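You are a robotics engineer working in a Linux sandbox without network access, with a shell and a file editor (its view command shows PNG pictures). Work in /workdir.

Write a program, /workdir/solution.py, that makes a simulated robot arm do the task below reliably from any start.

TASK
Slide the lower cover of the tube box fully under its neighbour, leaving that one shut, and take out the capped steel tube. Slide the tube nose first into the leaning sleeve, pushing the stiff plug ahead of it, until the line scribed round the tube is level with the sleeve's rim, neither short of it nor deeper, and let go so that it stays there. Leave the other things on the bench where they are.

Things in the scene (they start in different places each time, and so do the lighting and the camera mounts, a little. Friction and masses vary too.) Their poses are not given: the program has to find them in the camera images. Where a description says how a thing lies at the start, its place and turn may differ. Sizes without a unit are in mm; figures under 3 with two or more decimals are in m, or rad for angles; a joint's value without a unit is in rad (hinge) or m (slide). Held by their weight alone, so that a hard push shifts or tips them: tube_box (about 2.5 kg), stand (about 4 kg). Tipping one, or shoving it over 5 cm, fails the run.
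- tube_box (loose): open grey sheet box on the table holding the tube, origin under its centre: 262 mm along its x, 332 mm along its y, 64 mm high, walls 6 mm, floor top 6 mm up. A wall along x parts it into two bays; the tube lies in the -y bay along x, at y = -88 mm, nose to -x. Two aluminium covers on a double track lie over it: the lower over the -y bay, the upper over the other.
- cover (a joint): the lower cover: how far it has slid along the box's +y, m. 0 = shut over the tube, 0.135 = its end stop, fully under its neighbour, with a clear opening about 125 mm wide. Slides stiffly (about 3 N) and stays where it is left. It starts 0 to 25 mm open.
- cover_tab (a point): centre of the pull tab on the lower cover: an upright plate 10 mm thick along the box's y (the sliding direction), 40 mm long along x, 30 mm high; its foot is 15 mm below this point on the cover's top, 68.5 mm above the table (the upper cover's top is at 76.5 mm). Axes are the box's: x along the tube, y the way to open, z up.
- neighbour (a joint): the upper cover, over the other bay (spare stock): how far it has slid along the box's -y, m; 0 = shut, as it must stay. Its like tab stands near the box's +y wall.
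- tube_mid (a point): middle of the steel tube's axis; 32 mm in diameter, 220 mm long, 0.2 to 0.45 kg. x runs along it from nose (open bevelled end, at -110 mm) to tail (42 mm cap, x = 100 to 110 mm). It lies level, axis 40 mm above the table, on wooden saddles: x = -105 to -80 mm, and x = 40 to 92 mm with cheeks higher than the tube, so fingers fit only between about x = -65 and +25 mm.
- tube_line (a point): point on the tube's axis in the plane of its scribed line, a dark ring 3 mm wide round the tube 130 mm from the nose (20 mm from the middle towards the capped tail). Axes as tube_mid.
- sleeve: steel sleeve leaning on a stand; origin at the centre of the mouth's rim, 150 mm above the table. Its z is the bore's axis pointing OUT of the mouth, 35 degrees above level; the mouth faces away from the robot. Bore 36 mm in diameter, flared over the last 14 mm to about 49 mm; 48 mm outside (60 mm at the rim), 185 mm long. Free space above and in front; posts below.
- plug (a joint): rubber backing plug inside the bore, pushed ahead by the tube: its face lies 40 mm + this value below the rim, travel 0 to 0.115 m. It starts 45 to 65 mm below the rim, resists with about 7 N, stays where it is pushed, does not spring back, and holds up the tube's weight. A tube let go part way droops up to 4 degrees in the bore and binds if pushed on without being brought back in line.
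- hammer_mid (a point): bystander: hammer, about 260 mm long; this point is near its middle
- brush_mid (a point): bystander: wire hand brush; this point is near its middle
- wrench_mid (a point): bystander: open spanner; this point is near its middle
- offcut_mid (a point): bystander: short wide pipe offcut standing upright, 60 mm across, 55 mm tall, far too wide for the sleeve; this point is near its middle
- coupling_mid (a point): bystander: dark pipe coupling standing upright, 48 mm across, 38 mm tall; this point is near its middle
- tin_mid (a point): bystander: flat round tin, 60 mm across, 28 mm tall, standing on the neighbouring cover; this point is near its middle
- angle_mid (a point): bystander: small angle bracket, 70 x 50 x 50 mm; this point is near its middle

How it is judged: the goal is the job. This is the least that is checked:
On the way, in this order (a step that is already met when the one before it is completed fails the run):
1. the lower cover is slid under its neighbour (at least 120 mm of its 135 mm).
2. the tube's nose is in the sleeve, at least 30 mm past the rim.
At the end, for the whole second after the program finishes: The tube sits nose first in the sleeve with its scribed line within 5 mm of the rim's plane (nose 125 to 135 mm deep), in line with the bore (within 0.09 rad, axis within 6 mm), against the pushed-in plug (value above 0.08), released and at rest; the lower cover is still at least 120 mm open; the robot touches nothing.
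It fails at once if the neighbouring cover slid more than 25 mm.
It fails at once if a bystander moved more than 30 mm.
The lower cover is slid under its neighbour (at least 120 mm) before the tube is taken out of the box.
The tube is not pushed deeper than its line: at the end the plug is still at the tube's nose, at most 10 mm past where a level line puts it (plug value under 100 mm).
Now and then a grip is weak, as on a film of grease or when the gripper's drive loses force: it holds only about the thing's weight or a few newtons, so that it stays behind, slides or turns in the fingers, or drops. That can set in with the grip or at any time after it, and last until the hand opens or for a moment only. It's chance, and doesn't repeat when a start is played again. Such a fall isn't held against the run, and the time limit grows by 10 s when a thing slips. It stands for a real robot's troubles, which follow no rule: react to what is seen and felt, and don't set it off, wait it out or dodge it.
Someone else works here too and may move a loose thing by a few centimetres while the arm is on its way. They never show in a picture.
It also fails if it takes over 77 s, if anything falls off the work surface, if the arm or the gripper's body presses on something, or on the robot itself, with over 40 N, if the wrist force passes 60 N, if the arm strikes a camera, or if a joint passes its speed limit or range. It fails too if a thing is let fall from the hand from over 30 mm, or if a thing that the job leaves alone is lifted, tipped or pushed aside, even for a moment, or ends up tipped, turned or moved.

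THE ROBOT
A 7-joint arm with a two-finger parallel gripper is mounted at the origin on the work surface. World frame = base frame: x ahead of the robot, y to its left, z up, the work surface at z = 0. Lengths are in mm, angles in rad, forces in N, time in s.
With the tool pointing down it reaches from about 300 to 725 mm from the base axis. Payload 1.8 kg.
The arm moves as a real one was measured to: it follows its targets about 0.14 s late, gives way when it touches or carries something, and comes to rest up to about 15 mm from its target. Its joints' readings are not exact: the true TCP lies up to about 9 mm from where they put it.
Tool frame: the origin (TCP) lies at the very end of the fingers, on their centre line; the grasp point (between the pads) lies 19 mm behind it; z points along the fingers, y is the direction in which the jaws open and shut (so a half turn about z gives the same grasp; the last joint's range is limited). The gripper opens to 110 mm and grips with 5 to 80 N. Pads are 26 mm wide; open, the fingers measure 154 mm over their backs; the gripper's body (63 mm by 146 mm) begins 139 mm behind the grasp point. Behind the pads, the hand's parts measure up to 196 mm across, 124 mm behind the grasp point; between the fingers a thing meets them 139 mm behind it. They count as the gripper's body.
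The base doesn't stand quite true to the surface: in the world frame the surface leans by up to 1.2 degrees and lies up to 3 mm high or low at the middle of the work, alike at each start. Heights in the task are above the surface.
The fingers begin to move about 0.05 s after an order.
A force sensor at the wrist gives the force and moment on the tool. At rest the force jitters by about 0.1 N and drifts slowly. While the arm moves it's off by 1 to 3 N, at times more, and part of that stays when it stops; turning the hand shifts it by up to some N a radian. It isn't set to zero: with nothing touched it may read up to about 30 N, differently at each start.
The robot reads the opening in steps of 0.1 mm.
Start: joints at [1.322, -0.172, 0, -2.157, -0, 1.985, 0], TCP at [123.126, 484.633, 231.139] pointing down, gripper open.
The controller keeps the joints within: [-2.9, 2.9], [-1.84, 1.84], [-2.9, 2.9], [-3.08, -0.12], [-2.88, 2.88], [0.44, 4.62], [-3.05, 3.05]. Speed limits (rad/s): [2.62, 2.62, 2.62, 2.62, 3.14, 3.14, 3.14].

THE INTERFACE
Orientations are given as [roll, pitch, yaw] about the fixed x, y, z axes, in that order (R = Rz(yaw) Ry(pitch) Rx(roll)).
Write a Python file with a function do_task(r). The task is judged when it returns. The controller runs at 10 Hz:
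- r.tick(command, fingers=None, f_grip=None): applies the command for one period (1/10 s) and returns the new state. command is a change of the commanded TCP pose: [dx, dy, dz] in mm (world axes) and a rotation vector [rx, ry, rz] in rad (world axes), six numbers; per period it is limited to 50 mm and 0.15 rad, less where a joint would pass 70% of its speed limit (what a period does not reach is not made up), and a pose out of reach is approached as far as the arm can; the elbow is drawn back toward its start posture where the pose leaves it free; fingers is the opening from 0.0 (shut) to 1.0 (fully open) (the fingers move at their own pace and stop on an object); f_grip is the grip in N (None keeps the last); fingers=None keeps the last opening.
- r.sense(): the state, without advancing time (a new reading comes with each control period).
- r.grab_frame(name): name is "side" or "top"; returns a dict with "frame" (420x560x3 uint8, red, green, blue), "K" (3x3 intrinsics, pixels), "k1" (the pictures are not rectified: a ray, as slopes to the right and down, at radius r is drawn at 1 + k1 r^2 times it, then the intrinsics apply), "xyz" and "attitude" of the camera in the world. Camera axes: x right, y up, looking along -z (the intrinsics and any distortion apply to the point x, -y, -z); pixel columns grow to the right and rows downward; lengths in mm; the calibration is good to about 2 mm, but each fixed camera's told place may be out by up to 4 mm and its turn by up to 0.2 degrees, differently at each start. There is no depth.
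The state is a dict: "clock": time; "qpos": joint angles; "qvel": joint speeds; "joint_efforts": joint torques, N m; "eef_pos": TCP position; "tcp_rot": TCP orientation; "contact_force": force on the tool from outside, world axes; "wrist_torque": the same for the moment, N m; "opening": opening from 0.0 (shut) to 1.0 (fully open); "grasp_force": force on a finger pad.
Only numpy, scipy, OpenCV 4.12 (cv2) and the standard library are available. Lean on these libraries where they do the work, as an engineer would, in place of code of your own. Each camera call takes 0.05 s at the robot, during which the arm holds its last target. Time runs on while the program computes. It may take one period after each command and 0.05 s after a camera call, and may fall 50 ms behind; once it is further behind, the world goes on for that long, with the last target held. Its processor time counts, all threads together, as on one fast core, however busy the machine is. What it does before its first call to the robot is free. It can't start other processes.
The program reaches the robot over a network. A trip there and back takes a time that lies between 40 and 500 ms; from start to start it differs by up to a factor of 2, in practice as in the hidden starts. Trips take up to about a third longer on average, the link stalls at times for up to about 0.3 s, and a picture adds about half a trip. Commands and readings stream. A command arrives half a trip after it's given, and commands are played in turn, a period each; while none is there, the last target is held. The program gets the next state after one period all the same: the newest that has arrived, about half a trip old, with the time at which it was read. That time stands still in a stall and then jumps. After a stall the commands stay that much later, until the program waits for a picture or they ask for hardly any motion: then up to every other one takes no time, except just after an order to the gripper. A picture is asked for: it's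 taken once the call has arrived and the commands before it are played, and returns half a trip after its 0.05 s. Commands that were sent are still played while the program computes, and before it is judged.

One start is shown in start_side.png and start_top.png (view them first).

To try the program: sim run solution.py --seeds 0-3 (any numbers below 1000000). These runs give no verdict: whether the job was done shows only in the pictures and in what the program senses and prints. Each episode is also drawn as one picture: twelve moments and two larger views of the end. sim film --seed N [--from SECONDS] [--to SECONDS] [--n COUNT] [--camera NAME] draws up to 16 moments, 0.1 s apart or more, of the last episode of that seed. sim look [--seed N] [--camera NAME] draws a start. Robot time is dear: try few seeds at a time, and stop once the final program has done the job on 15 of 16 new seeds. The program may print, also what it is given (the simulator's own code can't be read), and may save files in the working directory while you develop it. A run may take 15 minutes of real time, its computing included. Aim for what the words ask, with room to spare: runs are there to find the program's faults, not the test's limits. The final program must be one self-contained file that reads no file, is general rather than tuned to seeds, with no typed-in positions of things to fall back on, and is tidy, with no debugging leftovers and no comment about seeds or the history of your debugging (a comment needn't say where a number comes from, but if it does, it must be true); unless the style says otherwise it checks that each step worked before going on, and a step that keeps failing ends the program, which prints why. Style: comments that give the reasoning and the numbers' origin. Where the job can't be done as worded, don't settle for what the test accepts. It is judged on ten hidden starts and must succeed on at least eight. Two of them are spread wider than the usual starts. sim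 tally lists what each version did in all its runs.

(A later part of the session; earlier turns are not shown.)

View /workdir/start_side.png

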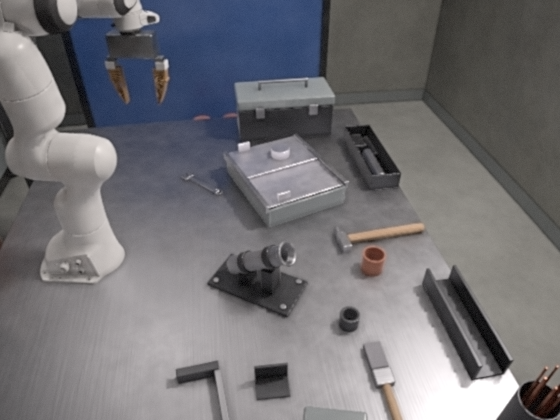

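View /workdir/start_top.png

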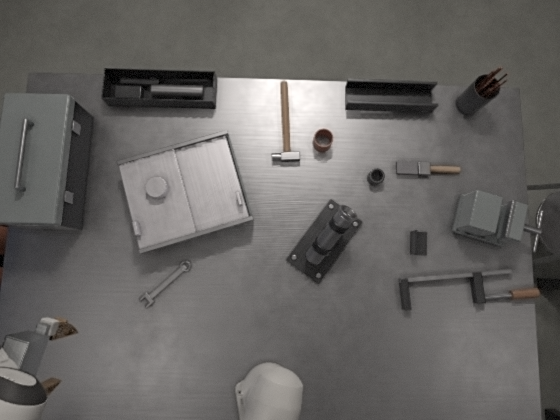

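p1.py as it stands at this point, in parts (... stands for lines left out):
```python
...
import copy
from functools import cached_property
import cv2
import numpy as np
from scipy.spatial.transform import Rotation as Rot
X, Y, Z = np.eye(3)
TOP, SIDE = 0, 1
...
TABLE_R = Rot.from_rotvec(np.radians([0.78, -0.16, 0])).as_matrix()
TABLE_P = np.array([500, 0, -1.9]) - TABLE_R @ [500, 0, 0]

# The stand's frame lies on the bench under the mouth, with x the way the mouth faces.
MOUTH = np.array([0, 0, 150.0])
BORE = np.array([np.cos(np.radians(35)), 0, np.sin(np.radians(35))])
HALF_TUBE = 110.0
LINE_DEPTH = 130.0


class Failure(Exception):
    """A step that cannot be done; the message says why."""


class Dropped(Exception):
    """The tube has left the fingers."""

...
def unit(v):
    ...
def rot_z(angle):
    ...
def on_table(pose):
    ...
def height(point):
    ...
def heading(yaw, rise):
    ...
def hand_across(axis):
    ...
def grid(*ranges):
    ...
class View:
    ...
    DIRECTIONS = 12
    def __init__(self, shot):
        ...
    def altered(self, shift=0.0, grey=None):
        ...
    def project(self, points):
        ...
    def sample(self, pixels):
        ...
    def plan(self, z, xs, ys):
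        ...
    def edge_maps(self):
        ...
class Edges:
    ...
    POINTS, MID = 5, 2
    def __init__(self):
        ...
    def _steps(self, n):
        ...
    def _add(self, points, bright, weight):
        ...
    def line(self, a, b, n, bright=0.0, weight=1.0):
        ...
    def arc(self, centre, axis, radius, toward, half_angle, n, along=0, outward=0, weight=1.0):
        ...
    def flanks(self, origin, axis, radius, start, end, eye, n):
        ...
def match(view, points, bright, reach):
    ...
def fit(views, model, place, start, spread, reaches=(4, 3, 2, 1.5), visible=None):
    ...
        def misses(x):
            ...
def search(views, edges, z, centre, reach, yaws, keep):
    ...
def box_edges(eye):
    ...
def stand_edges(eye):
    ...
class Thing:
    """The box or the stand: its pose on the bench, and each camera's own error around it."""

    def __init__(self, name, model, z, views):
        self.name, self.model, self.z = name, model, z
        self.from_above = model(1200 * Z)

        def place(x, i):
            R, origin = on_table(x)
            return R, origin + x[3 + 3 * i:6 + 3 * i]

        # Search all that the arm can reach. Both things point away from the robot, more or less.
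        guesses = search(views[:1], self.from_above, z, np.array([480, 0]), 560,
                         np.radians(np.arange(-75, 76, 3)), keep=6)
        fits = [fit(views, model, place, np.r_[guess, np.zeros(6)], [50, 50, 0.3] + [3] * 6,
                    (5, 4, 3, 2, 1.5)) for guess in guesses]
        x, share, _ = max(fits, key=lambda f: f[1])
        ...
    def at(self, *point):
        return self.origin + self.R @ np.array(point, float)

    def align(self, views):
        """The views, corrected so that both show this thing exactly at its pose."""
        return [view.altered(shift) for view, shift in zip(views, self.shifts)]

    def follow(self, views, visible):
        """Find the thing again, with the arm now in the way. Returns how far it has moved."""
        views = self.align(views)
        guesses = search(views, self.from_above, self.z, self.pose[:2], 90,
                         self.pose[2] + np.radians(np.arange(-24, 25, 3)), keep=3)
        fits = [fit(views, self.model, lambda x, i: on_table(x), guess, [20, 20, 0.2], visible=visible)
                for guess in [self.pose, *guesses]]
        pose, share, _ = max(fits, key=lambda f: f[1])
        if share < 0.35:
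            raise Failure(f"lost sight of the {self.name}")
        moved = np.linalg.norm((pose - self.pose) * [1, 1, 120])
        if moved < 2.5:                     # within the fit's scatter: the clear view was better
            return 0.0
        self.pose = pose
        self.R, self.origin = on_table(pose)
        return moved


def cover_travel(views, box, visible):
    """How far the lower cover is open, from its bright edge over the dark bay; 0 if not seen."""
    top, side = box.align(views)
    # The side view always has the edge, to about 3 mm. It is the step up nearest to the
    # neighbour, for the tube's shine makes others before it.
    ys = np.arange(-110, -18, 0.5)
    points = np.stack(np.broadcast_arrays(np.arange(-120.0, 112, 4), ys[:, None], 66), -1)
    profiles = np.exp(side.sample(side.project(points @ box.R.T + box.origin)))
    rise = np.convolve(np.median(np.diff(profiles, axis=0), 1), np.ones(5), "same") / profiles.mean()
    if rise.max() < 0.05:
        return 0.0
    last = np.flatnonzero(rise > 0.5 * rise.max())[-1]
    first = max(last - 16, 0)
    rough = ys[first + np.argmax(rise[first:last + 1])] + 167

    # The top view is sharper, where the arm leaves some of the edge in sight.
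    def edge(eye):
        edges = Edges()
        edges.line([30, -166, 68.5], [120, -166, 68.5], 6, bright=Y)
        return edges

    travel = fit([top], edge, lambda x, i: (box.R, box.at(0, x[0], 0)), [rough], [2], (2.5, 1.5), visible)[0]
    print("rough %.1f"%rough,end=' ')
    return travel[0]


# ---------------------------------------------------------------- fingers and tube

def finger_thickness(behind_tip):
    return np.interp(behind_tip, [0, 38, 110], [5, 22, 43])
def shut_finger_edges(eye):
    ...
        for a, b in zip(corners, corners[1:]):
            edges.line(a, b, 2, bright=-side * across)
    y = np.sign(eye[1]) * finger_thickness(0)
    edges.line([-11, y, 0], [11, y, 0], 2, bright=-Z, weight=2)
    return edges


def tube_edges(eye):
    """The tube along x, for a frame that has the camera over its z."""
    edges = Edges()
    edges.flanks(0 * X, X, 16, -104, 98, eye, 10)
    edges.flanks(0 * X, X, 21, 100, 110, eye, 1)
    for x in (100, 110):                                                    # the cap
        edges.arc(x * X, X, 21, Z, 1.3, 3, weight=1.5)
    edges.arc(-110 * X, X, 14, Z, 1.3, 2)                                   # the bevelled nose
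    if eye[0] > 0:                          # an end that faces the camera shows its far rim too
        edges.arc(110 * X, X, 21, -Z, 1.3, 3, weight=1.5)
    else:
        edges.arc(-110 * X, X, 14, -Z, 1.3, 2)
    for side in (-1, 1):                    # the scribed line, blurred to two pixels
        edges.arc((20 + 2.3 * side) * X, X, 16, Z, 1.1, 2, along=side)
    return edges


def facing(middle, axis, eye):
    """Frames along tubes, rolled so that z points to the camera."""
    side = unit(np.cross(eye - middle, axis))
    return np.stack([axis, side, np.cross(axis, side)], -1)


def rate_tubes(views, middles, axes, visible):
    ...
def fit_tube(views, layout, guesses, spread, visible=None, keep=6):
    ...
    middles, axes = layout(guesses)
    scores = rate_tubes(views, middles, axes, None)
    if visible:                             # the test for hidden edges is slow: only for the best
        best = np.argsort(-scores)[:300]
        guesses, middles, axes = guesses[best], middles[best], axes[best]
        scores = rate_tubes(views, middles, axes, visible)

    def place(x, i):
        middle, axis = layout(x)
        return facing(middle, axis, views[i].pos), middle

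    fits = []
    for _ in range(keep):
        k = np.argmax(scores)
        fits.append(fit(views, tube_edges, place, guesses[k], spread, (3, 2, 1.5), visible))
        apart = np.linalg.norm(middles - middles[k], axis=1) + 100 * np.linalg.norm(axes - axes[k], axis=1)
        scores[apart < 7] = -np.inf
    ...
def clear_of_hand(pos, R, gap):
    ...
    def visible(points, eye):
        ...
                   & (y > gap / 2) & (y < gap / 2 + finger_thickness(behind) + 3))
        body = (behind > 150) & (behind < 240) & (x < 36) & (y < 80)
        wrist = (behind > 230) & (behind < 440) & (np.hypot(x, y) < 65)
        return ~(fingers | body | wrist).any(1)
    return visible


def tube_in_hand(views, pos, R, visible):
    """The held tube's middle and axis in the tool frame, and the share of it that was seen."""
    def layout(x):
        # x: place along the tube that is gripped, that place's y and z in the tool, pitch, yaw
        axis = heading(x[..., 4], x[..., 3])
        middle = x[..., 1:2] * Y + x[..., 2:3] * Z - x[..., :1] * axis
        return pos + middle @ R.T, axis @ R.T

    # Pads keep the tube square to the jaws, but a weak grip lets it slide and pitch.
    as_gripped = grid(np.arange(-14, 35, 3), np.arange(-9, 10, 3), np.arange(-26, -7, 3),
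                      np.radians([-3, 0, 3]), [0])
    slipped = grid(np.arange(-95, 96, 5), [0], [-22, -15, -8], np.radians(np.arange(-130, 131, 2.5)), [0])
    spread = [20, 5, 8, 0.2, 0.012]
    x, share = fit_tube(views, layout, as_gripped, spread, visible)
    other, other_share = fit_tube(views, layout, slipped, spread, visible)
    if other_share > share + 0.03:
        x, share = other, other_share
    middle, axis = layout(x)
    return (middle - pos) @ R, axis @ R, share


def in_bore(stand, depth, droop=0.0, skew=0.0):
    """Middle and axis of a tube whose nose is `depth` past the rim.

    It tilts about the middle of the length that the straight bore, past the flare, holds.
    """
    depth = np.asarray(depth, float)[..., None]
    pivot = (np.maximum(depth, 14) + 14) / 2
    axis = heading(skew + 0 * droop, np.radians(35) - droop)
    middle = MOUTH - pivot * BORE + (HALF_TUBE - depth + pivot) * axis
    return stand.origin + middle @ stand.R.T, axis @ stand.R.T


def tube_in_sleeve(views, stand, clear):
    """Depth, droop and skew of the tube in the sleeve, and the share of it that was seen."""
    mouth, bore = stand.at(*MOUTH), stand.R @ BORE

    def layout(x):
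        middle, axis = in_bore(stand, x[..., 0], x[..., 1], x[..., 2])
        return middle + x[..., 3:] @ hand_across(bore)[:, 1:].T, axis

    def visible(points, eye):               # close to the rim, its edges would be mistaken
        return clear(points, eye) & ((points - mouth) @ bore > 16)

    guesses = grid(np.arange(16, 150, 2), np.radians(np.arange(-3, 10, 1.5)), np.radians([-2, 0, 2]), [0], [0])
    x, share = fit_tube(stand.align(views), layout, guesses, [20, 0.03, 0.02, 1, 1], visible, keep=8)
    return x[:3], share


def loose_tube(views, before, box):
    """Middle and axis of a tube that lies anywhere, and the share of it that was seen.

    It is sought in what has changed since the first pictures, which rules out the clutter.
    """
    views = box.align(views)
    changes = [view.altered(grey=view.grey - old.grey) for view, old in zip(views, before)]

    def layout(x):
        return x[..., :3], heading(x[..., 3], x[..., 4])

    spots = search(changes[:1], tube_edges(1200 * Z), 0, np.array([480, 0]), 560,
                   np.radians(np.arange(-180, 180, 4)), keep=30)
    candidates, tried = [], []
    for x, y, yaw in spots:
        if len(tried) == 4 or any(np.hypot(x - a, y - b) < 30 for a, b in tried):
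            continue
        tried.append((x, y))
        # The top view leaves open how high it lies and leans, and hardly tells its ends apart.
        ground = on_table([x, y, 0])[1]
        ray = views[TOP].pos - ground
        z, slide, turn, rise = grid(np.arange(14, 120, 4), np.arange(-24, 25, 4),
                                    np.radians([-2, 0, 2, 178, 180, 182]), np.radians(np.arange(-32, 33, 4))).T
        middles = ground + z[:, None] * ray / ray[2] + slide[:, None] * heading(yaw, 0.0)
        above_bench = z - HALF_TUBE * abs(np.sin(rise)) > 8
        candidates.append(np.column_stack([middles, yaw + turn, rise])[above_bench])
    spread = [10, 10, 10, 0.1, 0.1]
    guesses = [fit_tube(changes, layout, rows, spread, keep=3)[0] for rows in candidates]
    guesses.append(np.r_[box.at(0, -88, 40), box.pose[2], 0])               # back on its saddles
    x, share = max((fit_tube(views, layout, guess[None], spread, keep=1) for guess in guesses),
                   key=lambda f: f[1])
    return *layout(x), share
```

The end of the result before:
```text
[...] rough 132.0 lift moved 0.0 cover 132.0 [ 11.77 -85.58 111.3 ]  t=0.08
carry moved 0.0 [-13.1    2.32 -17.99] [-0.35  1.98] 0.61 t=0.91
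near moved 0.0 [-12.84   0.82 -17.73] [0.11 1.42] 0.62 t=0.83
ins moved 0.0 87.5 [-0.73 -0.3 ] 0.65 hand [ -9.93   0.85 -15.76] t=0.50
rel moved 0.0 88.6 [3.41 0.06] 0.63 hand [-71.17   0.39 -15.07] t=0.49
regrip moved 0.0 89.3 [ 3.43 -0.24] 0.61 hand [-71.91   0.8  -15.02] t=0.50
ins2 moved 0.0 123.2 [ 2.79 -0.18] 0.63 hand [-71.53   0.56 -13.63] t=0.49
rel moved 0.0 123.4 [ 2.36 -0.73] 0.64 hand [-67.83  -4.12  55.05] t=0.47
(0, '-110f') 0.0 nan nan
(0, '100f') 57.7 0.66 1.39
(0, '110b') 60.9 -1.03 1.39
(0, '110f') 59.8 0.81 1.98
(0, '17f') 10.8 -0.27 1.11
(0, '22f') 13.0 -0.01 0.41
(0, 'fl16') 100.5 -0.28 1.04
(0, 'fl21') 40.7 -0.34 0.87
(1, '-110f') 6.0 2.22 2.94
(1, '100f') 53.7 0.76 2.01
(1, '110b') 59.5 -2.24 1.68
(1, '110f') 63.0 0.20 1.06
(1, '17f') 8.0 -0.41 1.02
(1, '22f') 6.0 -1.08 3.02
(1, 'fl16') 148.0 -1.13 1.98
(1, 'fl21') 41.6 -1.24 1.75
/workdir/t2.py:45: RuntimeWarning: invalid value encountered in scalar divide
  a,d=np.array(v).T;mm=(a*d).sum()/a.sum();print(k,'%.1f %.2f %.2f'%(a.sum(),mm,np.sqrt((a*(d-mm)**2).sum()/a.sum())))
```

```bash
cd /workdir; python3 - <<'E'
s=open('p1.py').read()
def rep(a,b):
    global s
    assert a in s,a; s=s.replace(a,b)
rep('''    travel = fit([top], edge, lambda x, i: (box.R, box.at(0, x[0], 0)), [rough], [2], (2.5, 1.5), visible)[0]
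    print("rough %.1f"%rough,end=' ')
    return travel[0]
''','''    def place(x, i):
        return box.R, box.at(0, x[0], 0)

    return fit([top], edge, place, [rough], [2], (2.5, 1.5), visible)[0][0]
''')
rep("+ 167\n","+ 168\n");rep("[30, -166, 68.5], [120, -166, 68.5]","[30, -166.5, 68.5], [120, -166.5, 68.5]")
i=s.index("def tube_edges");j=s.index("def facing")
s=s[:i]+'''def tube_edges(eye):
    """The tube along x, for a frame that has the camera over its z. Sizes are as they appear."""
    edges = Edges()
    edges.flanks(0 * X, X, 15.5, -104, 98, eye, 10)
    edges.flanks(0 * X, X, 20.3, 101, 109, eye, 1)
    edges.arc(100.5 * X, X, 21, Z, 1.3, 3, weight=1.5)                      # the cap's shoulder
    edges.arc(110 * X, X, 19, Z, 1.3, 3, weight=1.5)                        # its chamfered face
    edges.arc(-108 * X, X, 14, Z, 1.3, 2)                                   # the bevelled nose
    if eye[0] > 0:                          # an end that faces the camera shows its far rim too
        edges.arc(109.5 * X, X, 19, -Z, 1.3, 3, weight=1.5)
    else:
        edges.arc(-108 * X, X, 14, -Z, 1.3, 2)
    for side in (-1, 1):                    # the scribed line, blurred to two pixels
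        edges.arc((20 + 2.3 * side) * X, X, 16, Z, 1.1, 2, along=side)
    return edges


'''+s[j:]
i=s.index("def tube_in_hand");j=s.index("def in_bore")
s=s[:i]+'''class Grip:
    """How the tube lies in the hand: its middle and axis in the tool frame."""

    def __init__(self, middle, axis):
        self.middle, self.axis = middle, axis
        self.pitch = np.arctan2(axis[2], axis[0])
        self.along = -(middle + PAD_DEPTH * Z) @ axis       # where the pads are along the tube
        self.pinch = middle + self.along * axis             # that point, in the tool frame
        self.nose = middle - HALF_TUBE * axis

    @classmethod
    def of(cls, pos, R, middle, axis):
        return cls((middle - pos) @ R, axis @ R)

    def hand_for(self, middle, axis):
        """The hand's position and rotation that put the tube at this pose."""
        jaws = unit(Y - self.axis * self.axis[1])
        R = hand_across(axis) @ np.array([self.axis, jaws, np.cross(self.axis, jaws)])
        return middle - R @ self.middle, R

    def room(self):
        """The depth to which the nose can go while the 26 mm pads stay 20 mm off the rim."""
        return HALF_TUBE + self.along - 13 - 20 - 30 * abs(np.tan(self.pitch))


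def tube_in_hand(views, pos, R, visible, expected):
    """The grip as it is seen, and the share of the tube that was seen."""
    def layout(x):
        # x: place along the tube that is gripped, that place's y and z in the tool, pitch, yaw
        axis = heading(x[..., 4], x[..., 3])
        middle = x[..., 1:2] * Y + x[..., 2:3] * Z - x[..., :1] * axis
        return pos + middle @ R.T, axis @ R.T

    # Pads keep the tube square to the jaws, but a weak grip lets it slide and pitch.
    spread = [20, 5, 8, 0.2, 0.012]
    near = grid(np.arange(-21, 22, 3), np.arange(-9, 10, 3), np.arange(-9, 10, 3), np.radians([-3, 0, 3]), [0])
    x, share = fit_tube(views, layout, near + [expected.along, 0, expected.pinch[2], expected.pitch, 0],
                        spread, visible, keep=4)
    slipped = grid(np.arange(-95, 96, 5), [x[1]], [-23, -15, -7], np.radians(np.arange(-130, 131, 2.5)), [0])
    other, other_share = fit_tube(views, layout, slipped, spread, visible, keep=5)
    if other_share > share + 0.03:
        x, share = other, other_share
    return Grip.of(pos, R, *layout(x)), share


'''+s[j:]
rep("LINE_DEPTH = 130.0\n","""LINE_DEPTH = 130.0
PAD_DEPTH = 17.0        # the tube's axis is held this far behind the finger tips
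SEEN = 0.45             # share of its edges that proves a tube; a true one shows about 0.65
""")
rep("def tube_edges(eye):",'''def hand_error(view, pos, R):
    """How far the shut fingers are from where the joints put them, and its covariance.

    One view leaves the error along its line of sight open; the covariance says so.
    """
    amber = view.altered(grey=np.log(view.rgb[..., 0] / view.rgb[..., 2]))
    error, share, covariance = fit([amber], shut_finger_edges, lambda x, i: (R, pos + x),
                                   np.zeros(3), [4] * 3, (6, 4, 3, 2))
    if share < 0.3:
        return np.zeros(3), 16 * np.eye(3)
    return error, covariance + np.eye(3)


def tube_edges(eye):''')
s+='''

def clear_spot(view, box, stand):
    """Pose (x, y, yaw) of the plainest patch of bench that has room for the tube and fingers."""
    patch = grid(np.arange(-170, 171, 5), np.arange(-75, 76, 5), [0]).reshape(31, -1, 3)
    spots = []
    for radius, yaw in grid(np.arange(360, 661, 30), np.radians(np.arange(-50, 51, 4))):
        pose = np.r_[radius * heading(yaw, 0.0)[:2], yaw]
        R, origin = on_table(pose)
        if min(np.linalg.norm(origin - box.origin) - 110, np.linalg.norm(origin - stand.at(-85, 0, 0))) > 150:
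            picture = cv2.blur(view.sample(view.project(patch @ R.T + origin)), (3, 3))
            spots.append((np.square(np.gradient(picture)).sum(), *pose))
    return np.array(min(spots)[1:])
'''
open('p1.py','w').write(s)
E
cat > p2.py <<'E'


# ---------------------------------------------------------------- the arm

def bearing(pos, R):
    """The hand's yaw, counted so that the last joint never passes half a turn."""
    azimuth = np.arctan2(pos[1], pos[0])
    yaw = np.arctan2(R[0, 1], -R[1, 1])
    return azimuth + (yaw - azimuth + np.pi) % (2 * np.pi) - np.pi


class Arm:
    """Path following for a soft arm.

    Friction and load leave the hand up to 25 mm from its target, so an integrator trims the
    command until the joint readings lie on the path. `bias` is the error of those readings.
    """

    GAIN = 0.22         # per period; stable with the arm's delay of two to five periods
    STROKE = 110.0

    def __init__(self, robot):
        self.robot = robot
        self.state = robot.sense()
        self.bias = np.zeros(3)
        self.goal = self.pos, self.R
        self.sent = self.goal
        self.trail = [self.goal] * 6                        # recent goals, as joint readings
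        self.trim = np.zeros(6)
        self.forces = [np.array(self.state["contact_force"])] * 3
        self.fingers, self.grip_force = None, None
        self.holding = False

    @property
    def pos(self):
        return np.array(self.state["eef_pos"]) + self.bias

    @property
    def R(self):
        return Rot.from_euler("xyz", self.state["tcp_rot"]).as_matrix()

    @property
    def gap(self):
        return self.state["opening"] * self.STROKE

    @property
    def force(self):
        return np.mean(self.forces, 0)

    def correct(self, error):
        """Take a newly measured error of the readings into account, without moving."""
        self.bias = self.bias + error
        self.goal = self.goal[0] + error, self.goal[1]

    def step(self, pos, R, trimming=True):
        self.goal = pos, R
        target = pos - self.bias + self.trim[:3], Rot.from_rotvec(self.trim[3:]).as_matrix() @ R
        turn = Rot.from_matrix(target[1] @ self.sent[1].T).as_rotvec()
        clock = self.state["clock"]
        self.state = self.robot.tick(np.r_[target[0] - self.sent[0], turn], self.fingers, self.grip_force)
        self.sent = target
        self.trail = self.trail[1:] + [(pos - self.bias, R)]
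        if self.state["clock"] > clock:                     # in a stall the reading is not news
            self.forces = self.forces[1:] + [np.array(self.state["contact_force"])]
            if trimming:
                self._integrate()
        if self.holding and self.gap < 16:                  # on the tube the pads read about 28
            self.holding = False
            raise Dropped

    def _integrate(self):
        # Measure to the nearest point of the recent path, so that mere delay is no error.
        lever, R = 300.0, self.R
        errors = np.array([np.r_[p - self.state["eef_pos"], lever * Rot.from_matrix(r @ R.T).as_rotvec()]
                           for p, r in self.trail[:-1]])
        legs = np.diff(errors, axis=0)
        t = np.clip(-(errors[:-1] * legs).sum(1) / ((legs ** 2).sum(1) + 1e-9), 0, 1)
        nearest = errors[:-1] + t[:, None] * legs
        error = np.clip(nearest[np.argmin((nearest ** 2).sum(1))], -6, 6)
        self.trim += self.GAIN * np.r_[error[:3], 0.7 * error[3:] / lever]
        bound = np.repeat([45, 0.08], 3)
        self.trim = np.clip(self.trim, -bound, bound)

    def hold(self, periods):
        for _ in range(periods):
            self.step(*self.goal, trimming=False)

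    def path(self, pos, R, speed, via=None):
        """A pose per period along a line, or a curve drawn towards `via`, easing in and out."""
        p0, R0 = self.goal
        u = np.linspace(0, 1, 30)[:, None]
        curve = (1 - u) ** 2 * p0 + 2 * u * (1 - u) * ((p0 + pos) / 2 if via is None else via) + u ** 2 * pos
        lengths = np.r_[0, np.cumsum(np.linalg.norm(np.diff(curve, axis=0), axis=1) + 1e-9)]
        twist = bearing(pos, R) - bearing(p0, R0)
        tilt = Rot.from_matrix(rot_z(-twist) @ R @ R0.T).as_rotvec()
        # The peak is 1.5 times the mean: at most 0.13 rad a period, under the limit of 0.15.
        periods = int(10 * max(lengths[-1] / speed, np.hypot(twist, np.linalg.norm(tilt)) / 0.85)) + 3
        for t in np.arange(1, periods + 1) / periods:
            t = t * t * (3 - 2 * t)
            yield (np.array([np.interp(t * lengths[-1], lengths, c) for c in curve.T]),
                   rot_z(t * twist) @ Rot.from_rotvec(t * tilt).as_matrix() @ R0)

    def feel_along(self, poses, limit, within=None):
        """Follow poses, then wait to be `within` mm of the last. False if a force ends it."""
        rest = self.force
        for pose in poses:
            self.step(*pose)
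            if np.linalg.norm(self.force - rest) > limit:
                return self._give_up()
        for waited in range(14 if within else 0):
            if waited > 1 and np.linalg.norm(self.goal[0] - self.pos) < within:
                break
            self.step(*self.goal)
            if np.linalg.norm(self.force - rest) > limit:
                return self._give_up()
        return True

    def _give_up(self):
        self.relax()
        return False

    def move(self, pos, R=None, speed=260, via=None, within=None):
        """A move through free space."""
        if not self.feel_along(self.path(pos, self.goal[1] if R is None else R, speed, via), 22, within):
            raise Failure("the hand ran into something")

    def press(self, pos, R, way, speed, limit, rest):
        """Push along `way` to pos, arriving from behind. False if limit(remaining mm) N is passed.

        Sideways the goal yields to forces over 3 N, so that the integrator never fights a guide.
        """
        back = max((pos - self.goal[0]) @ way, 0)
        aside = self.goal[0] - (pos - back * way)           # fades out over the first periods
        yielded = np.zeros(3)
        for _ in range(int(10 * back / speed) + 30):
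            remaining = (pos - self.pos) @ way
            force = self.force - rest
            if remaining < 0.6:
                break
            if np.linalg.norm(force) > limit(remaining):
                return self._give_up()
            sideways = force - (force @ way) * way
            yielded += 0.25 * sideways * max(0, 1 - 3 / (np.linalg.norm(sideways) + 1e-9))
            yielded = np.clip(yielded, -6, 6)
            back, aside = max(back - min(speed / 10, 0.6 + 0.25 * back), 0), 0.6 * aside
            self.step(pos - back * way + aside + yielded, R)
        return True

    def relax(self):
        """Let the wound-up trim go, so that the hand neither presses nor springs when freed."""
        self.goal = self.pos, self.R
        for share in (0.5, 0.3, 0.0):
            self.trim *= share
            self.hold(1)

    def set_gap(self, gap):
        self.holding = False
        self.fingers = gap / self.STROKE

    def open(self, gap):
        self.set_gap(gap)
        for _ in range(12):
            self.hold(1)
            if self.gap > gap - 6:
                return
        raise Failure("the fingers do not open")

    def close(self, pos):
        """Grip while the hand centres itself on pos. True if the fingers stopped on the tube."""
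        self.fingers, self.grip_force = 0.0, 70.0
        self.feel_along(self.path(pos, self.goal[1], 100), 25)
        for _ in range(10):
            gap, clock = self.gap, self.state["clock"]
            self.hold(1)
            if self.state["clock"] > clock and self.gap < 45 and abs(self.gap - gap) < 0.3:
                break
        self.holding = 22 < self.gap < 37
        return self.holding

    def look(self):
        """Both views with the arm at rest, and the test for what the hand hides in them."""
        for _ in range(8):
            before, clock = self.pos, self.state["clock"]
            self.hold(1)
            if self.state["clock"] > clock and np.linalg.norm(self.pos - before) < 0.7:
                break
        top = self.robot.grab_frame("top")
        self.state = self.robot.sense()
        side = self.robot.grab_frame("side")
        return [View(top), View(side)], clear_of_hand(self.pos, self.R, self.gap)


# ---------------------------------------------------------------- the job

class Job:
    TAB_X = -70.5       # fitted to the pictures
    TAB_FACE = -157.0   # y of the tab's near face with the cover shut, likewise
    TAB_TOP = 98.5

    def __init__(self, robot):
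        self.arm = Arm(robot)
        self.lookout = self.arm.goal        # from here the arm hides nothing on the bench
        self.first_views, _ = self.arm.look()
        self.box = Thing("box", box_edges, 75, self.first_views)
        self.stand = Thing("stand", stand_edges, 9, self.first_views)
        self.grip = None

    def say(self, text):
        print(f"{self.arm.state['clock']:5.1f} s  {text}")

    def run(self):
        self.open_cover()
        next_step = self.take_from_box
        for _ in range(4):
            try:
                self.seat(next_step() or self.start_in_sleeve())
                return
            except Dropped:
                self.say("the tube is not in the hand")
                next_step = self.recover
        raise Failure("the tube keeps slipping from the hand")

    def hover(self, point, via=None):
        """Go to a point over the box and look, until the box is still where it was."""
        for _ in range(4):
            self.arm.move(self.box.at(*point), hand_across(self.box.R[:, 0]), via=via, within=4)
            views, visible = self.arm.look()
            moved, via = self.box.follow(views, visible), None
            if moved < 5:
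                return views, visible
            self.say(f"the box has moved by {moved:.0f} mm")
        raise Failure("the box does not stay in one place")

    # -- the cover

    def open_cover(self):
        """Push the tab with the shut fingers.

        The box itself slides at about 5 N, hardly more than the cover's 3 N, so the end stop
        cannot be felt in time: push most of the way, look, and then push what is left.
        """
        arm, box = self.arm, self.box
        arm.set_gap(0)
        z, behind = 83, -190                # tips halfway up the tab; 20 mm clear of its face
        for _ in range(3):
            above = self.TAB_X, behind, 135
            views, _ = self.hover(above, via=box.at(*above) + 70 * Z)
            error, covariance = hand_error(box.align(views)[SIDE], arm.pos, arm.R)
            arm.correct(error)
            R, way = hand_across(box.R[:, 0]), box.R[:, 1]
            travel = 0
            if arm.feel_along(arm.path(box.at(self.TAB_X, behind, z), R, 110), 8, within=5):
                rest = arm.force
                if arm.feel_along(arm.path(box.at(self.TAB_X, -50, z), R, 75), 10):
                    travel = self.see_cover()
            if travel > 90:
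                self.feel_tab(travel, covariance)
                for _ in range(3):
                    arm.press(arm.pos + (134.5 - travel) * box.R[:, 1], R, way, 30, lambda _: 8, rest)
                    travel = self.see_cover()
                    if travel > 131.5:
                        self.say(f"cover open by {travel:.1f} mm")
                        return
            self.say("the cover did not open; again")
            arm.relax()
            arm.move(arm.pos - 15 * way + 60 * Z, speed=120)
        raise Failure("the cover does not slide open")

    def see_cover(self):
        views, visible = self.arm.look()
        self.box.follow(views, visible)
        return cover_travel(views, self.box, visible)

    def feel_tab(self, travel, covariance):
        """The fingers touch a tab whose place is seen: that fixes the rest of the hand's error."""
        _, y, z = (self.arm.pos - self.box.origin) @ self.box.R
        miss = self.TAB_FACE + travel - finger_thickness(self.TAB_TOP - z) - y
        slope = self.box.R @ [0, 1, -0.45]  # a higher hand touches where its fingers are thinner
        if abs(miss) < 12:
            self.arm.correct(covariance @ slope * miss / (slope @ covariance @ slope + 1.5 ** 2))

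    # -- picking the tube up

    def take_from_box(self):
        """Grip near the centre of mass, so that the weight does not turn the tube.

        Between the tube and the open cover there is 41 mm for a finger that is 26 mm thick
        there, so that finger goes down 7.5 mm off the tube. The other has more room.
        """
        arm, box = self.arm, self.box
        arm.relax()
        arm.move(arm.pos + box.R @ [10, -35, 12], speed=120)
        arm.set_gap(55)
        for _ in range(3):
            self.hover((6, -92, 100))
            if self.pick(box.at(6, -88, 40 - PAD_DEPTH), hand_across(box.R[:, 0]), -4 * box.R[:, 1]):
                self.grip = Grip(np.array([-6, 0, -PAD_DEPTH]), X)
                return
        raise Failure("cannot get the fingers round the tube in the box")

    def pick(self, pos, R, aside=0.0):
        """Come down open, grip and lift. If that fails, go back up open and return False."""
        arm = self.arm
        above, gap = arm.goal[0], arm.fingers * arm.STROKE
        if arm.feel_along(arm.path(pos + aside, R, 65), 7, within=2.5) and arm.close(pos):
            arm.move(arm.goal[0] + 110 * Z, speed=130)
            self.say("tube lifted")
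            return True
        self.say("no grip on the tube; again")
        arm.open(gap)
        arm.move(above, speed=100)
        return False

    def pick_loose(self, middle, axis):
        """Pick the tube up from wherever it lies."""
        arm = self.arm
        reach = np.hypot(*middle[:2])
        if not 260 < reach < 880:
            raise Failure("the tube lies out of reach")
        # Beyond the reach of an upright hand, lean it outwards; the wrist is 350 mm behind the tips.
        outward = unit(middle * [1, 1, 0])
        down = hand_across(axis)[:, 2] + max(reach - 730, 0) / 350 * outward
        jaws = unit(np.cross(down, axis))
        R = np.column_stack([np.cross(jaws, unit(down)), jaws, unit(down)])
        # The last joint stops short of half a turn; the closing jaws make up the difference.
        turn = bearing(middle, R) - np.arctan2(middle[1], middle[0])
        R = rot_z(np.clip(turn, -2.8, 2.8) - turn) @ R
        arm.set_gap(58 + 50 * max(abs(turn) - 2.8, 0))
        for along in (6, 35, -12):          # a neighbour may be in a finger's way
            pos = middle + along * axis + 14 * R[:, 2]      # tips 4 mm above what it lies on
            above = pos - 85 * R[:, 2]
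            far = np.linalg.norm(above - arm.pos) > 100
            arm.move(above, R, via=above + 220 * Z if far else None, within=3)
            if self.pick(pos, R):
                self.grip = Grip(np.array([-along, 0, -14.0]), unit(axis @ R * [1, 0, 1]))
                return
        raise Dropped

    def recover(self):
        """Get the arm out of the pictures and find the tube. Returns its pose if in the sleeve."""
        arm = self.arm
        arm.relax()
        arm.set_gap(62)
        arm.move(arm.pos - 40 * arm.R[:, 2], speed=150)
        arm.move(*self.lookout, speed=290, via=(arm.pos + self.lookout[0]) / 2 + 220 * Z)
        for _ in range(4):
            views, visible = arm.look()
            self.box.follow(views, visible)
            self.stand.follow(views, visible)
            pose, sleeve_share = tube_in_sleeve(views, self.stand, visible)
            middle, axis, share = loose_tube(views, self.first_views, self.box)
            if sleeve_share > max(SEEN, share - 0.1):
                return pose
            if share > SEEN and self.lies_still(middle, axis):
                self.say(f"tube found at {middle.round()}")
                return self.pick_loose(middle, axis)
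        raise Failure("cannot find the tube at rest anywhere")

    def lies_still(self, middle, axis):
        views, _ = self.arm.look()
        start = np.r_[middle, np.arctan2(axis[1], axis[0]), np.arcsin(axis[2])]
        x, share = fit_tube(self.box.align(views), lying, start[None], [10, 10, 10, 0.1, 0.1], keep=1)
        return share > SEEN and np.linalg.norm(x[:3] - middle) < 4

    def regrip_on_bench(self):
        """Lay a tube that has slid or turned too far on the bench, and take it anew."""
        arm = self.arm
        self.say("the tube has slipped in the fingers; laying it down")
        frame, spot = on_table(clear_spot(self.first_views[TOP], self.box, self.stand))
        R, (ahead, _, up) = hand_across(frame[:, 0]), frame.T
        arm.move(spot + 250 * up, R, via=(arm.pos + spot) / 2 + 300 * Z, within=5)
        grip = self.see_grip(self.box, *arm.look())
        # Stand the lower end on the bench, then swing the fingers down about that end.
        end = -HALF_TUBE if grip.pitch < 0 else HALF_TUBE

        def hand_at(pitch):
            axis = R @ heading(0.0, pitch)
            pinch = spot + end * ahead + (1 + 18 * abs(np.cos(pitch))) * up + (grip.along - end) * axis
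            return pinch - R @ grip.pinch, R

        arm.feel_along(arm.path(*hand_at(grip.pitch), 90), 8, within=4)
        arm.grip_force = 8.0                # light enough for the tube to turn between the pads
        periods = int(abs(grip.pitch * (grip.along - end)) / 10) + 2
        arm.feel_along(map(hand_at, np.linspace(grip.pitch, 0, periods)), 18, within=4)
        arm.relax()
        arm.open(58)                        # the open fingers keep it from rolling away
        self.grip = Grip(grip.pinch - grip.along * X, X)
        grip = self.see_grip(self.box, *arm.look())
        middle, axis = arm.pos + arm.R @ grip.middle, arm.R @ grip.axis
        pos = middle + 6 * axis + (4 - height(middle)) * up
        arm.move(arm.pos + ((pos - arm.pos) @ ahead) * ahead + 6 * up, speed=120)
        if not self.pick(pos, R):
            raise Dropped
        self.grip = Grip(np.array([-6, 0, -14.0]), X)

    # -- the sleeve

    def see_grip(self, near, views, visible):
        arm = self.arm
        for _ in range(2):
            grip, share = tube_in_hand(near.align(views), arm.pos, arm.R, visible, self.grip)
            if share > SEEN:
                return grip
            views, visible = arm.look()     # it may have been swinging
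        raise Failure("cannot make out the tube in the hand")

    def follow_stand(self, views, visible):
        """Only the side camera sees the stand while the arm leans over it."""
        moved = self.stand.follow(views, visible, cameras=[SIDE])
        if moved:
            self.say(f"the stand has moved by {moved:.0f} mm")
        return moved

    def line_up(self):
        """Bring the nose in front of the mouth, until two looks agree on how the tube is held."""
        arm, stand = self.arm, self.stand
        pos, R = self.grip.hand_for(*in_bore(stand, -55))
        arm.move(pos, R, via=pos + stand.R @ [40, 0, 130], within=6)
        for looks in range(7):
            views, visible = arm.look()
            moved = self.follow_stand(views, visible)
            old, grip = self.grip, self.see_grip(stand, views, visible)
            self.grip = grip
            if abs(grip.pitch) > np.radians(28) or grip.room() < 55:
                return False
            change = np.linalg.norm(grip.nose - old.nose)
            if looks and change < 4 and moved < 5:
                self.grip = Grip((grip.middle + old.middle) / 2, unit(grip.axis + old.axis))
                return True
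            if change > 20 or moved > 15:   # a long way to go: keep well in front of the rim
                arm.move(*self.grip.hand_for(*in_bore(stand, -65)), speed=100)
            arm.move(*self.grip.hand_for(*in_bore(stand, -28)), speed=50, within=4)
        return False

    def start_in_sleeve(self):
        """Insert as far as the first grip allows and let go. Returns the tube's pose in the bore."""
        arm, stand = self.arm, self.stand
        for _ in range(4):
            if not self.line_up():
                self.regrip_on_bench()
                continue
            grip, way = self.grip, -stand.R @ BORE
            depth = min(grip.room(), 92)

            def limit(remaining):           # the plug begins at 45 mm; before it, force means a miss
                return 7 if depth - remaining < 35 else 17

            arm.press(*grip.hand_for(*in_bore(stand, depth)), way, 38, limit, arm.force)
            pose, share = self.see_depth()
            if share > SEEN and pose[0] > 40:
                self.say(f"nose {pose[0]:.1f} mm deep")
                arm.relax()
                arm.open(62)
                # The joints' sideways error shows in the grip: the jaws hold the tube in the middle.
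                arm.correct(arm.R @ [0, grip.pinch[1], np.clip(grip.pinch[2] + PAD_DEPTH, -4, 4)])
                return np.array([pose[0], np.arctan(4.5 / (pose[0] - 14)), 0])  # drooping in its play
            self.say("the tube did not go in; backing out")
            arm.relax()
            nose = arm.pos + arm.R @ grip.nose
            arm.move(arm.pos - ((nose - stand.at(*MOUTH)) @ way + 55) * way, speed=70)
        raise Failure("the tube does not go into the sleeve")

    def see_depth(self):
        views, visible = self.arm.look()
        self.follow_stand(views, visible)
        return tube_in_sleeve(views, self.stand, visible)

    def measure(self):
        for _ in range(3):
            pose, share = self.see_depth()
            if share > SEEN:
                return pose
        self.arm.holding = False
        raise Dropped

    def seat(self, pose):
        """Take the tube by its tail and push it to the line, checking with the hand clear of it."""
        arm = self.arm
        for _ in range(4):
            self.push_to_line(pose)
            arm.relax()
            arm.open(62)
            arm.move(arm.pos - 75 * arm.R[:, 2], speed=130)
            pose = self.measure()
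            self.say(f"let go with the nose {pose[0]:.1f} mm deep")
            if pose[0] > LINE_DEPTH + 5:
                raise Failure("the tube is past its line, and the plug does not come back")
            if pose[0] > LINE_DEPTH - 3:
                return
        raise Failure("the tube does not reach its line")

    def push_to_line(self, pose):
        """One grip at the tail. The plug does not come back, so the line is approached from short."""
        arm, stand = self.arm, self.stand
        at_tail = Grip(np.array([-70, 0, -PAD_DEPTH]), X)   # 17 mm from the cap, 37 from the line
        deepest = pose[0]
        for _ in range(3):
            pos, R = at_tail.hand_for(*in_bore(stand, *pose[:2]))
            far = np.linalg.norm(pos - arm.pos) > 150
            if far:
                arm.move(pos - 75 * R[:, 2], R, via=pos + 300 * Z, within=4)
            if not arm.feel_along(arm.path(pos, R, 75), 9, within=4):
                return
            pose = self.measure()
            grip = Grip.of(arm.pos, arm.R, *in_bore(stand, *pose))
            if np.linalg.norm(grip.middle - at_tail.middle) < 9:
                break
        rest, way = arm.force, -stand.R @ BORE
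        if not arm.close(arm.goal[0]):
            return
        grip = Grip(grip.middle * [1, 0, 1], unit(grip.axis * [1, 0, 1]))
        # Lift it back in line first, or it binds.
        arm.feel_along(arm.path(*grip.hand_for(*in_bore(stand, pose[0], 0.01)), 40), 12)
        lead = (arm.pos - stand.at(*MOUTH)) @ way
        offset = (grip.hand_for(*in_bore(stand, 0))[0] - stand.at(*MOUTH)) @ way
        pos, R = grip.hand_for(*in_bore(stand, LINE_DEPTH, 0.01))
        # Stop 6 mm short, counting from the deeper of the last two sightings.
        short = 6 + np.clip(deepest - pose[0], 0, 10)
        if pose[0] < LINE_DEPTH - short - 2:
            if not arm.press(pos - short * way, R, way, 28, lambda _: 18, rest):
                return
            expected = LINE_DEPTH - (pos - arm.pos) @ way
            seen = self.measure()[0]
            self.say(f"nose {seen:.1f} mm deep, by the arm {expected:.1f}")
            if seen < expected - 5:         # the fingers slid along the tube: take it anew
                return
            depth = max(seen, (seen + expected) / 2)
            pos = pos + (expected - depth) * way
        arm.press(pos, R, way, 15, lambda _: 18, rest)


def do_task(r):
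    try:
        Job(r).run()
    except Failure as failure:
        print(f"Stopped: {failure}")
E
python3 - <<'E'
s=open('p1.py').read()
def rep(a,b):
    global s
    assert a in s,a; s=s.replace(a,b)
rep("def follow(self, views, visible):","def follow(self, views, visible, cameras=(TOP, SIDE)):")
rep("        views = self.align(views)\n        guesses","        views = [self.align(views)[i] for i in cameras]\n        guesses")
rep('''    def layout(x):
        return x[..., :3], heading(x[..., 3], x[..., 4])

''','')
rep("def loose_tube(",'''def lying(x):
    """Middle and axis from rows of (x, y, z, yaw, rise)."""
    return x[..., :3], heading(x[..., 3], x[..., 4])


def loose_tube(''')
rep("fit_tube(changes, layout,","fit_tube(changes, lying,");rep("fit_tube(views, layout, guess[None]","fit_tube(views, lying, guess[None]");rep("return *layout(x), share","return *lying(x), share")
t=open('p2.py').read()
t=t.replace("""        lead = (arm.pos - stand.at(*MOUTH)) @ way
        offset = (grip.hand_for(*in_bore(stand, 0))[0] - stand.at(*MOUTH)) @ way
""","")
open('solution.py','w').write(s+t)
E
cat > wrap.py <<'E'


import pickle as _pk, sys as _sys, os as _os
_task=do_task
FAULT=None
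class _Rec:
    def __init__(s,r): s.r=r;s.log=[];s.pics=[];s.t0=None
    def where(s):
        f=_sys._getframe(2);n=[];job=None
        while f:
            if isinstance(f.f_locals.get('self'),Job): n.append(f.f_code.co_name);job=f.f_locals['self']
            elif not n and f.f_code.co_name in('press','relax','close','look'): n.append(f.f_code.co_name)
            f=f.f_back
        s.job=job or getattr(s,'job',None)
        return '/'.join(n[::-1][1:])
    def sense(s): return s.r.sense()
    def tick(s,c,fi=None,fg=None):
        w=s.where();a=s.job.arm
        if FAULT: fi,fg=FAULT(s,w,a,fi,fg)
        st=s.r.tick(c,fi,fg);s.log.append((w,a.goal[0]-a.bias,a.goal[1],st,a.trim.copy(),a.bias.copy()));return st
    def grab_frame(s,n):
        w=s.where();f=s.r.grab_frame(n);s.pics.append((w,n,f,s.r.sense(),s.job.arm.bias.copy()));return f
def do_task(r):
    q=_Rec(r)
    try: _task(q)
    finally:
        j=q.job;print('bias',j.arm.bias.round(1))
        _pk.dump((q.log,q.pics,{k:(t.pose,t.shifts) for k in('box','stand') if (t:=getattr(j,k,None))}),open('/workdir/d/last_%.3f.pkl'%q.pics[0][2]['xyz'][0],'wb'))
E
cat > go.sh <<'E'
#!/bin/bash
# usage: go.sh seeds...   (FAULT file optional in $F)
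cat solution.py wrap.py $F > dev.py
for s in "$@"; do sim run dev.py --seeds $s | grep -v '^1 run\|printed:'; mv d/last_*.pkl d/r$s$TAG.pkl; done
E
chmod +x go.sh; ./go.sh 0 2 3; sim tally | tail -2
```

```text
seed 0: ran (42.2 s, 2.04 s of it while the program computed)
  peaks (forces smoothed over 0.04 s; joint_speed as a share of its limit): {'wrist_N': 8.4, 'joint_speed': 0.23}
      9.9 s  cover open by 133.2 mm
     16.8 s  tube lifted
     29.3 s  the stand has moved by 5 mm
     29.3 s  nose 80.1 mm deep
     37.3 s  nose 122.9 mm deep, by the arm 122.4
     40.5 s  let go with the nose 129.5 mm deep
    bias [-1.9 -3.9 -2.5]
seed 0 drawn, picture: /workdir/pics/film_25_0.png
seed 2: ran (41.98 s, 2.34 s of it while the program computed)
  peaks (forces smoothed over 0.04 s; joint_speed as a share of its limit): {'wrist_N': 7.71, 'joint_speed': 0.26}; upsets: ['stand was moved 19 mm at 5.1 s']
     10.3 s  cover open by 134.1 mm
     16.0 s  tube lifted
     20.0 s  the stand has moved by 19 mm
     29.2 s  nose 88.1 mm deep
     36.5 s  nose 123.4 mm deep, by the arm 123.5
     40.2 s  let go with the nose 129.4 mm deep
    bias [0.8 0.6 3.6]
seed 2 drawn, picture: /workdir/pics/film_26_2.png
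seed 3: ran (41.28 s, 2.53 s of it while the program computed)
  peaks (forces smoothed over 0.04 s; joint_speed as a share of its limit): {'wrist_N': 6.32, 'joint_speed': 0.27}; upsets: ['stand was moved 25 mm at 18.3 s']
     10.5 s  cover open by 134.7 mm
     17.0 s  tube lifted
     20.6 s  the stand has moved by 25 mm
     28.6 s  nose 88.5 mm deep
     36.0 s  nose 122.3 mm deep, by the arm 123.4
     39.5 s  let go with the nose 129.2 mm deep
    bias [ 0.6 -1.  -2.8]
seed 3 drawn, picture: /workdir/pics/film_27_3.png
version 5, dev.py: 3 runs, on seeds 0,2-3; peak wrist force 8 N, highest fall 1 mm, largest shift of a thing to be left alone 3 mm
The program as it stands hasn't run.
```

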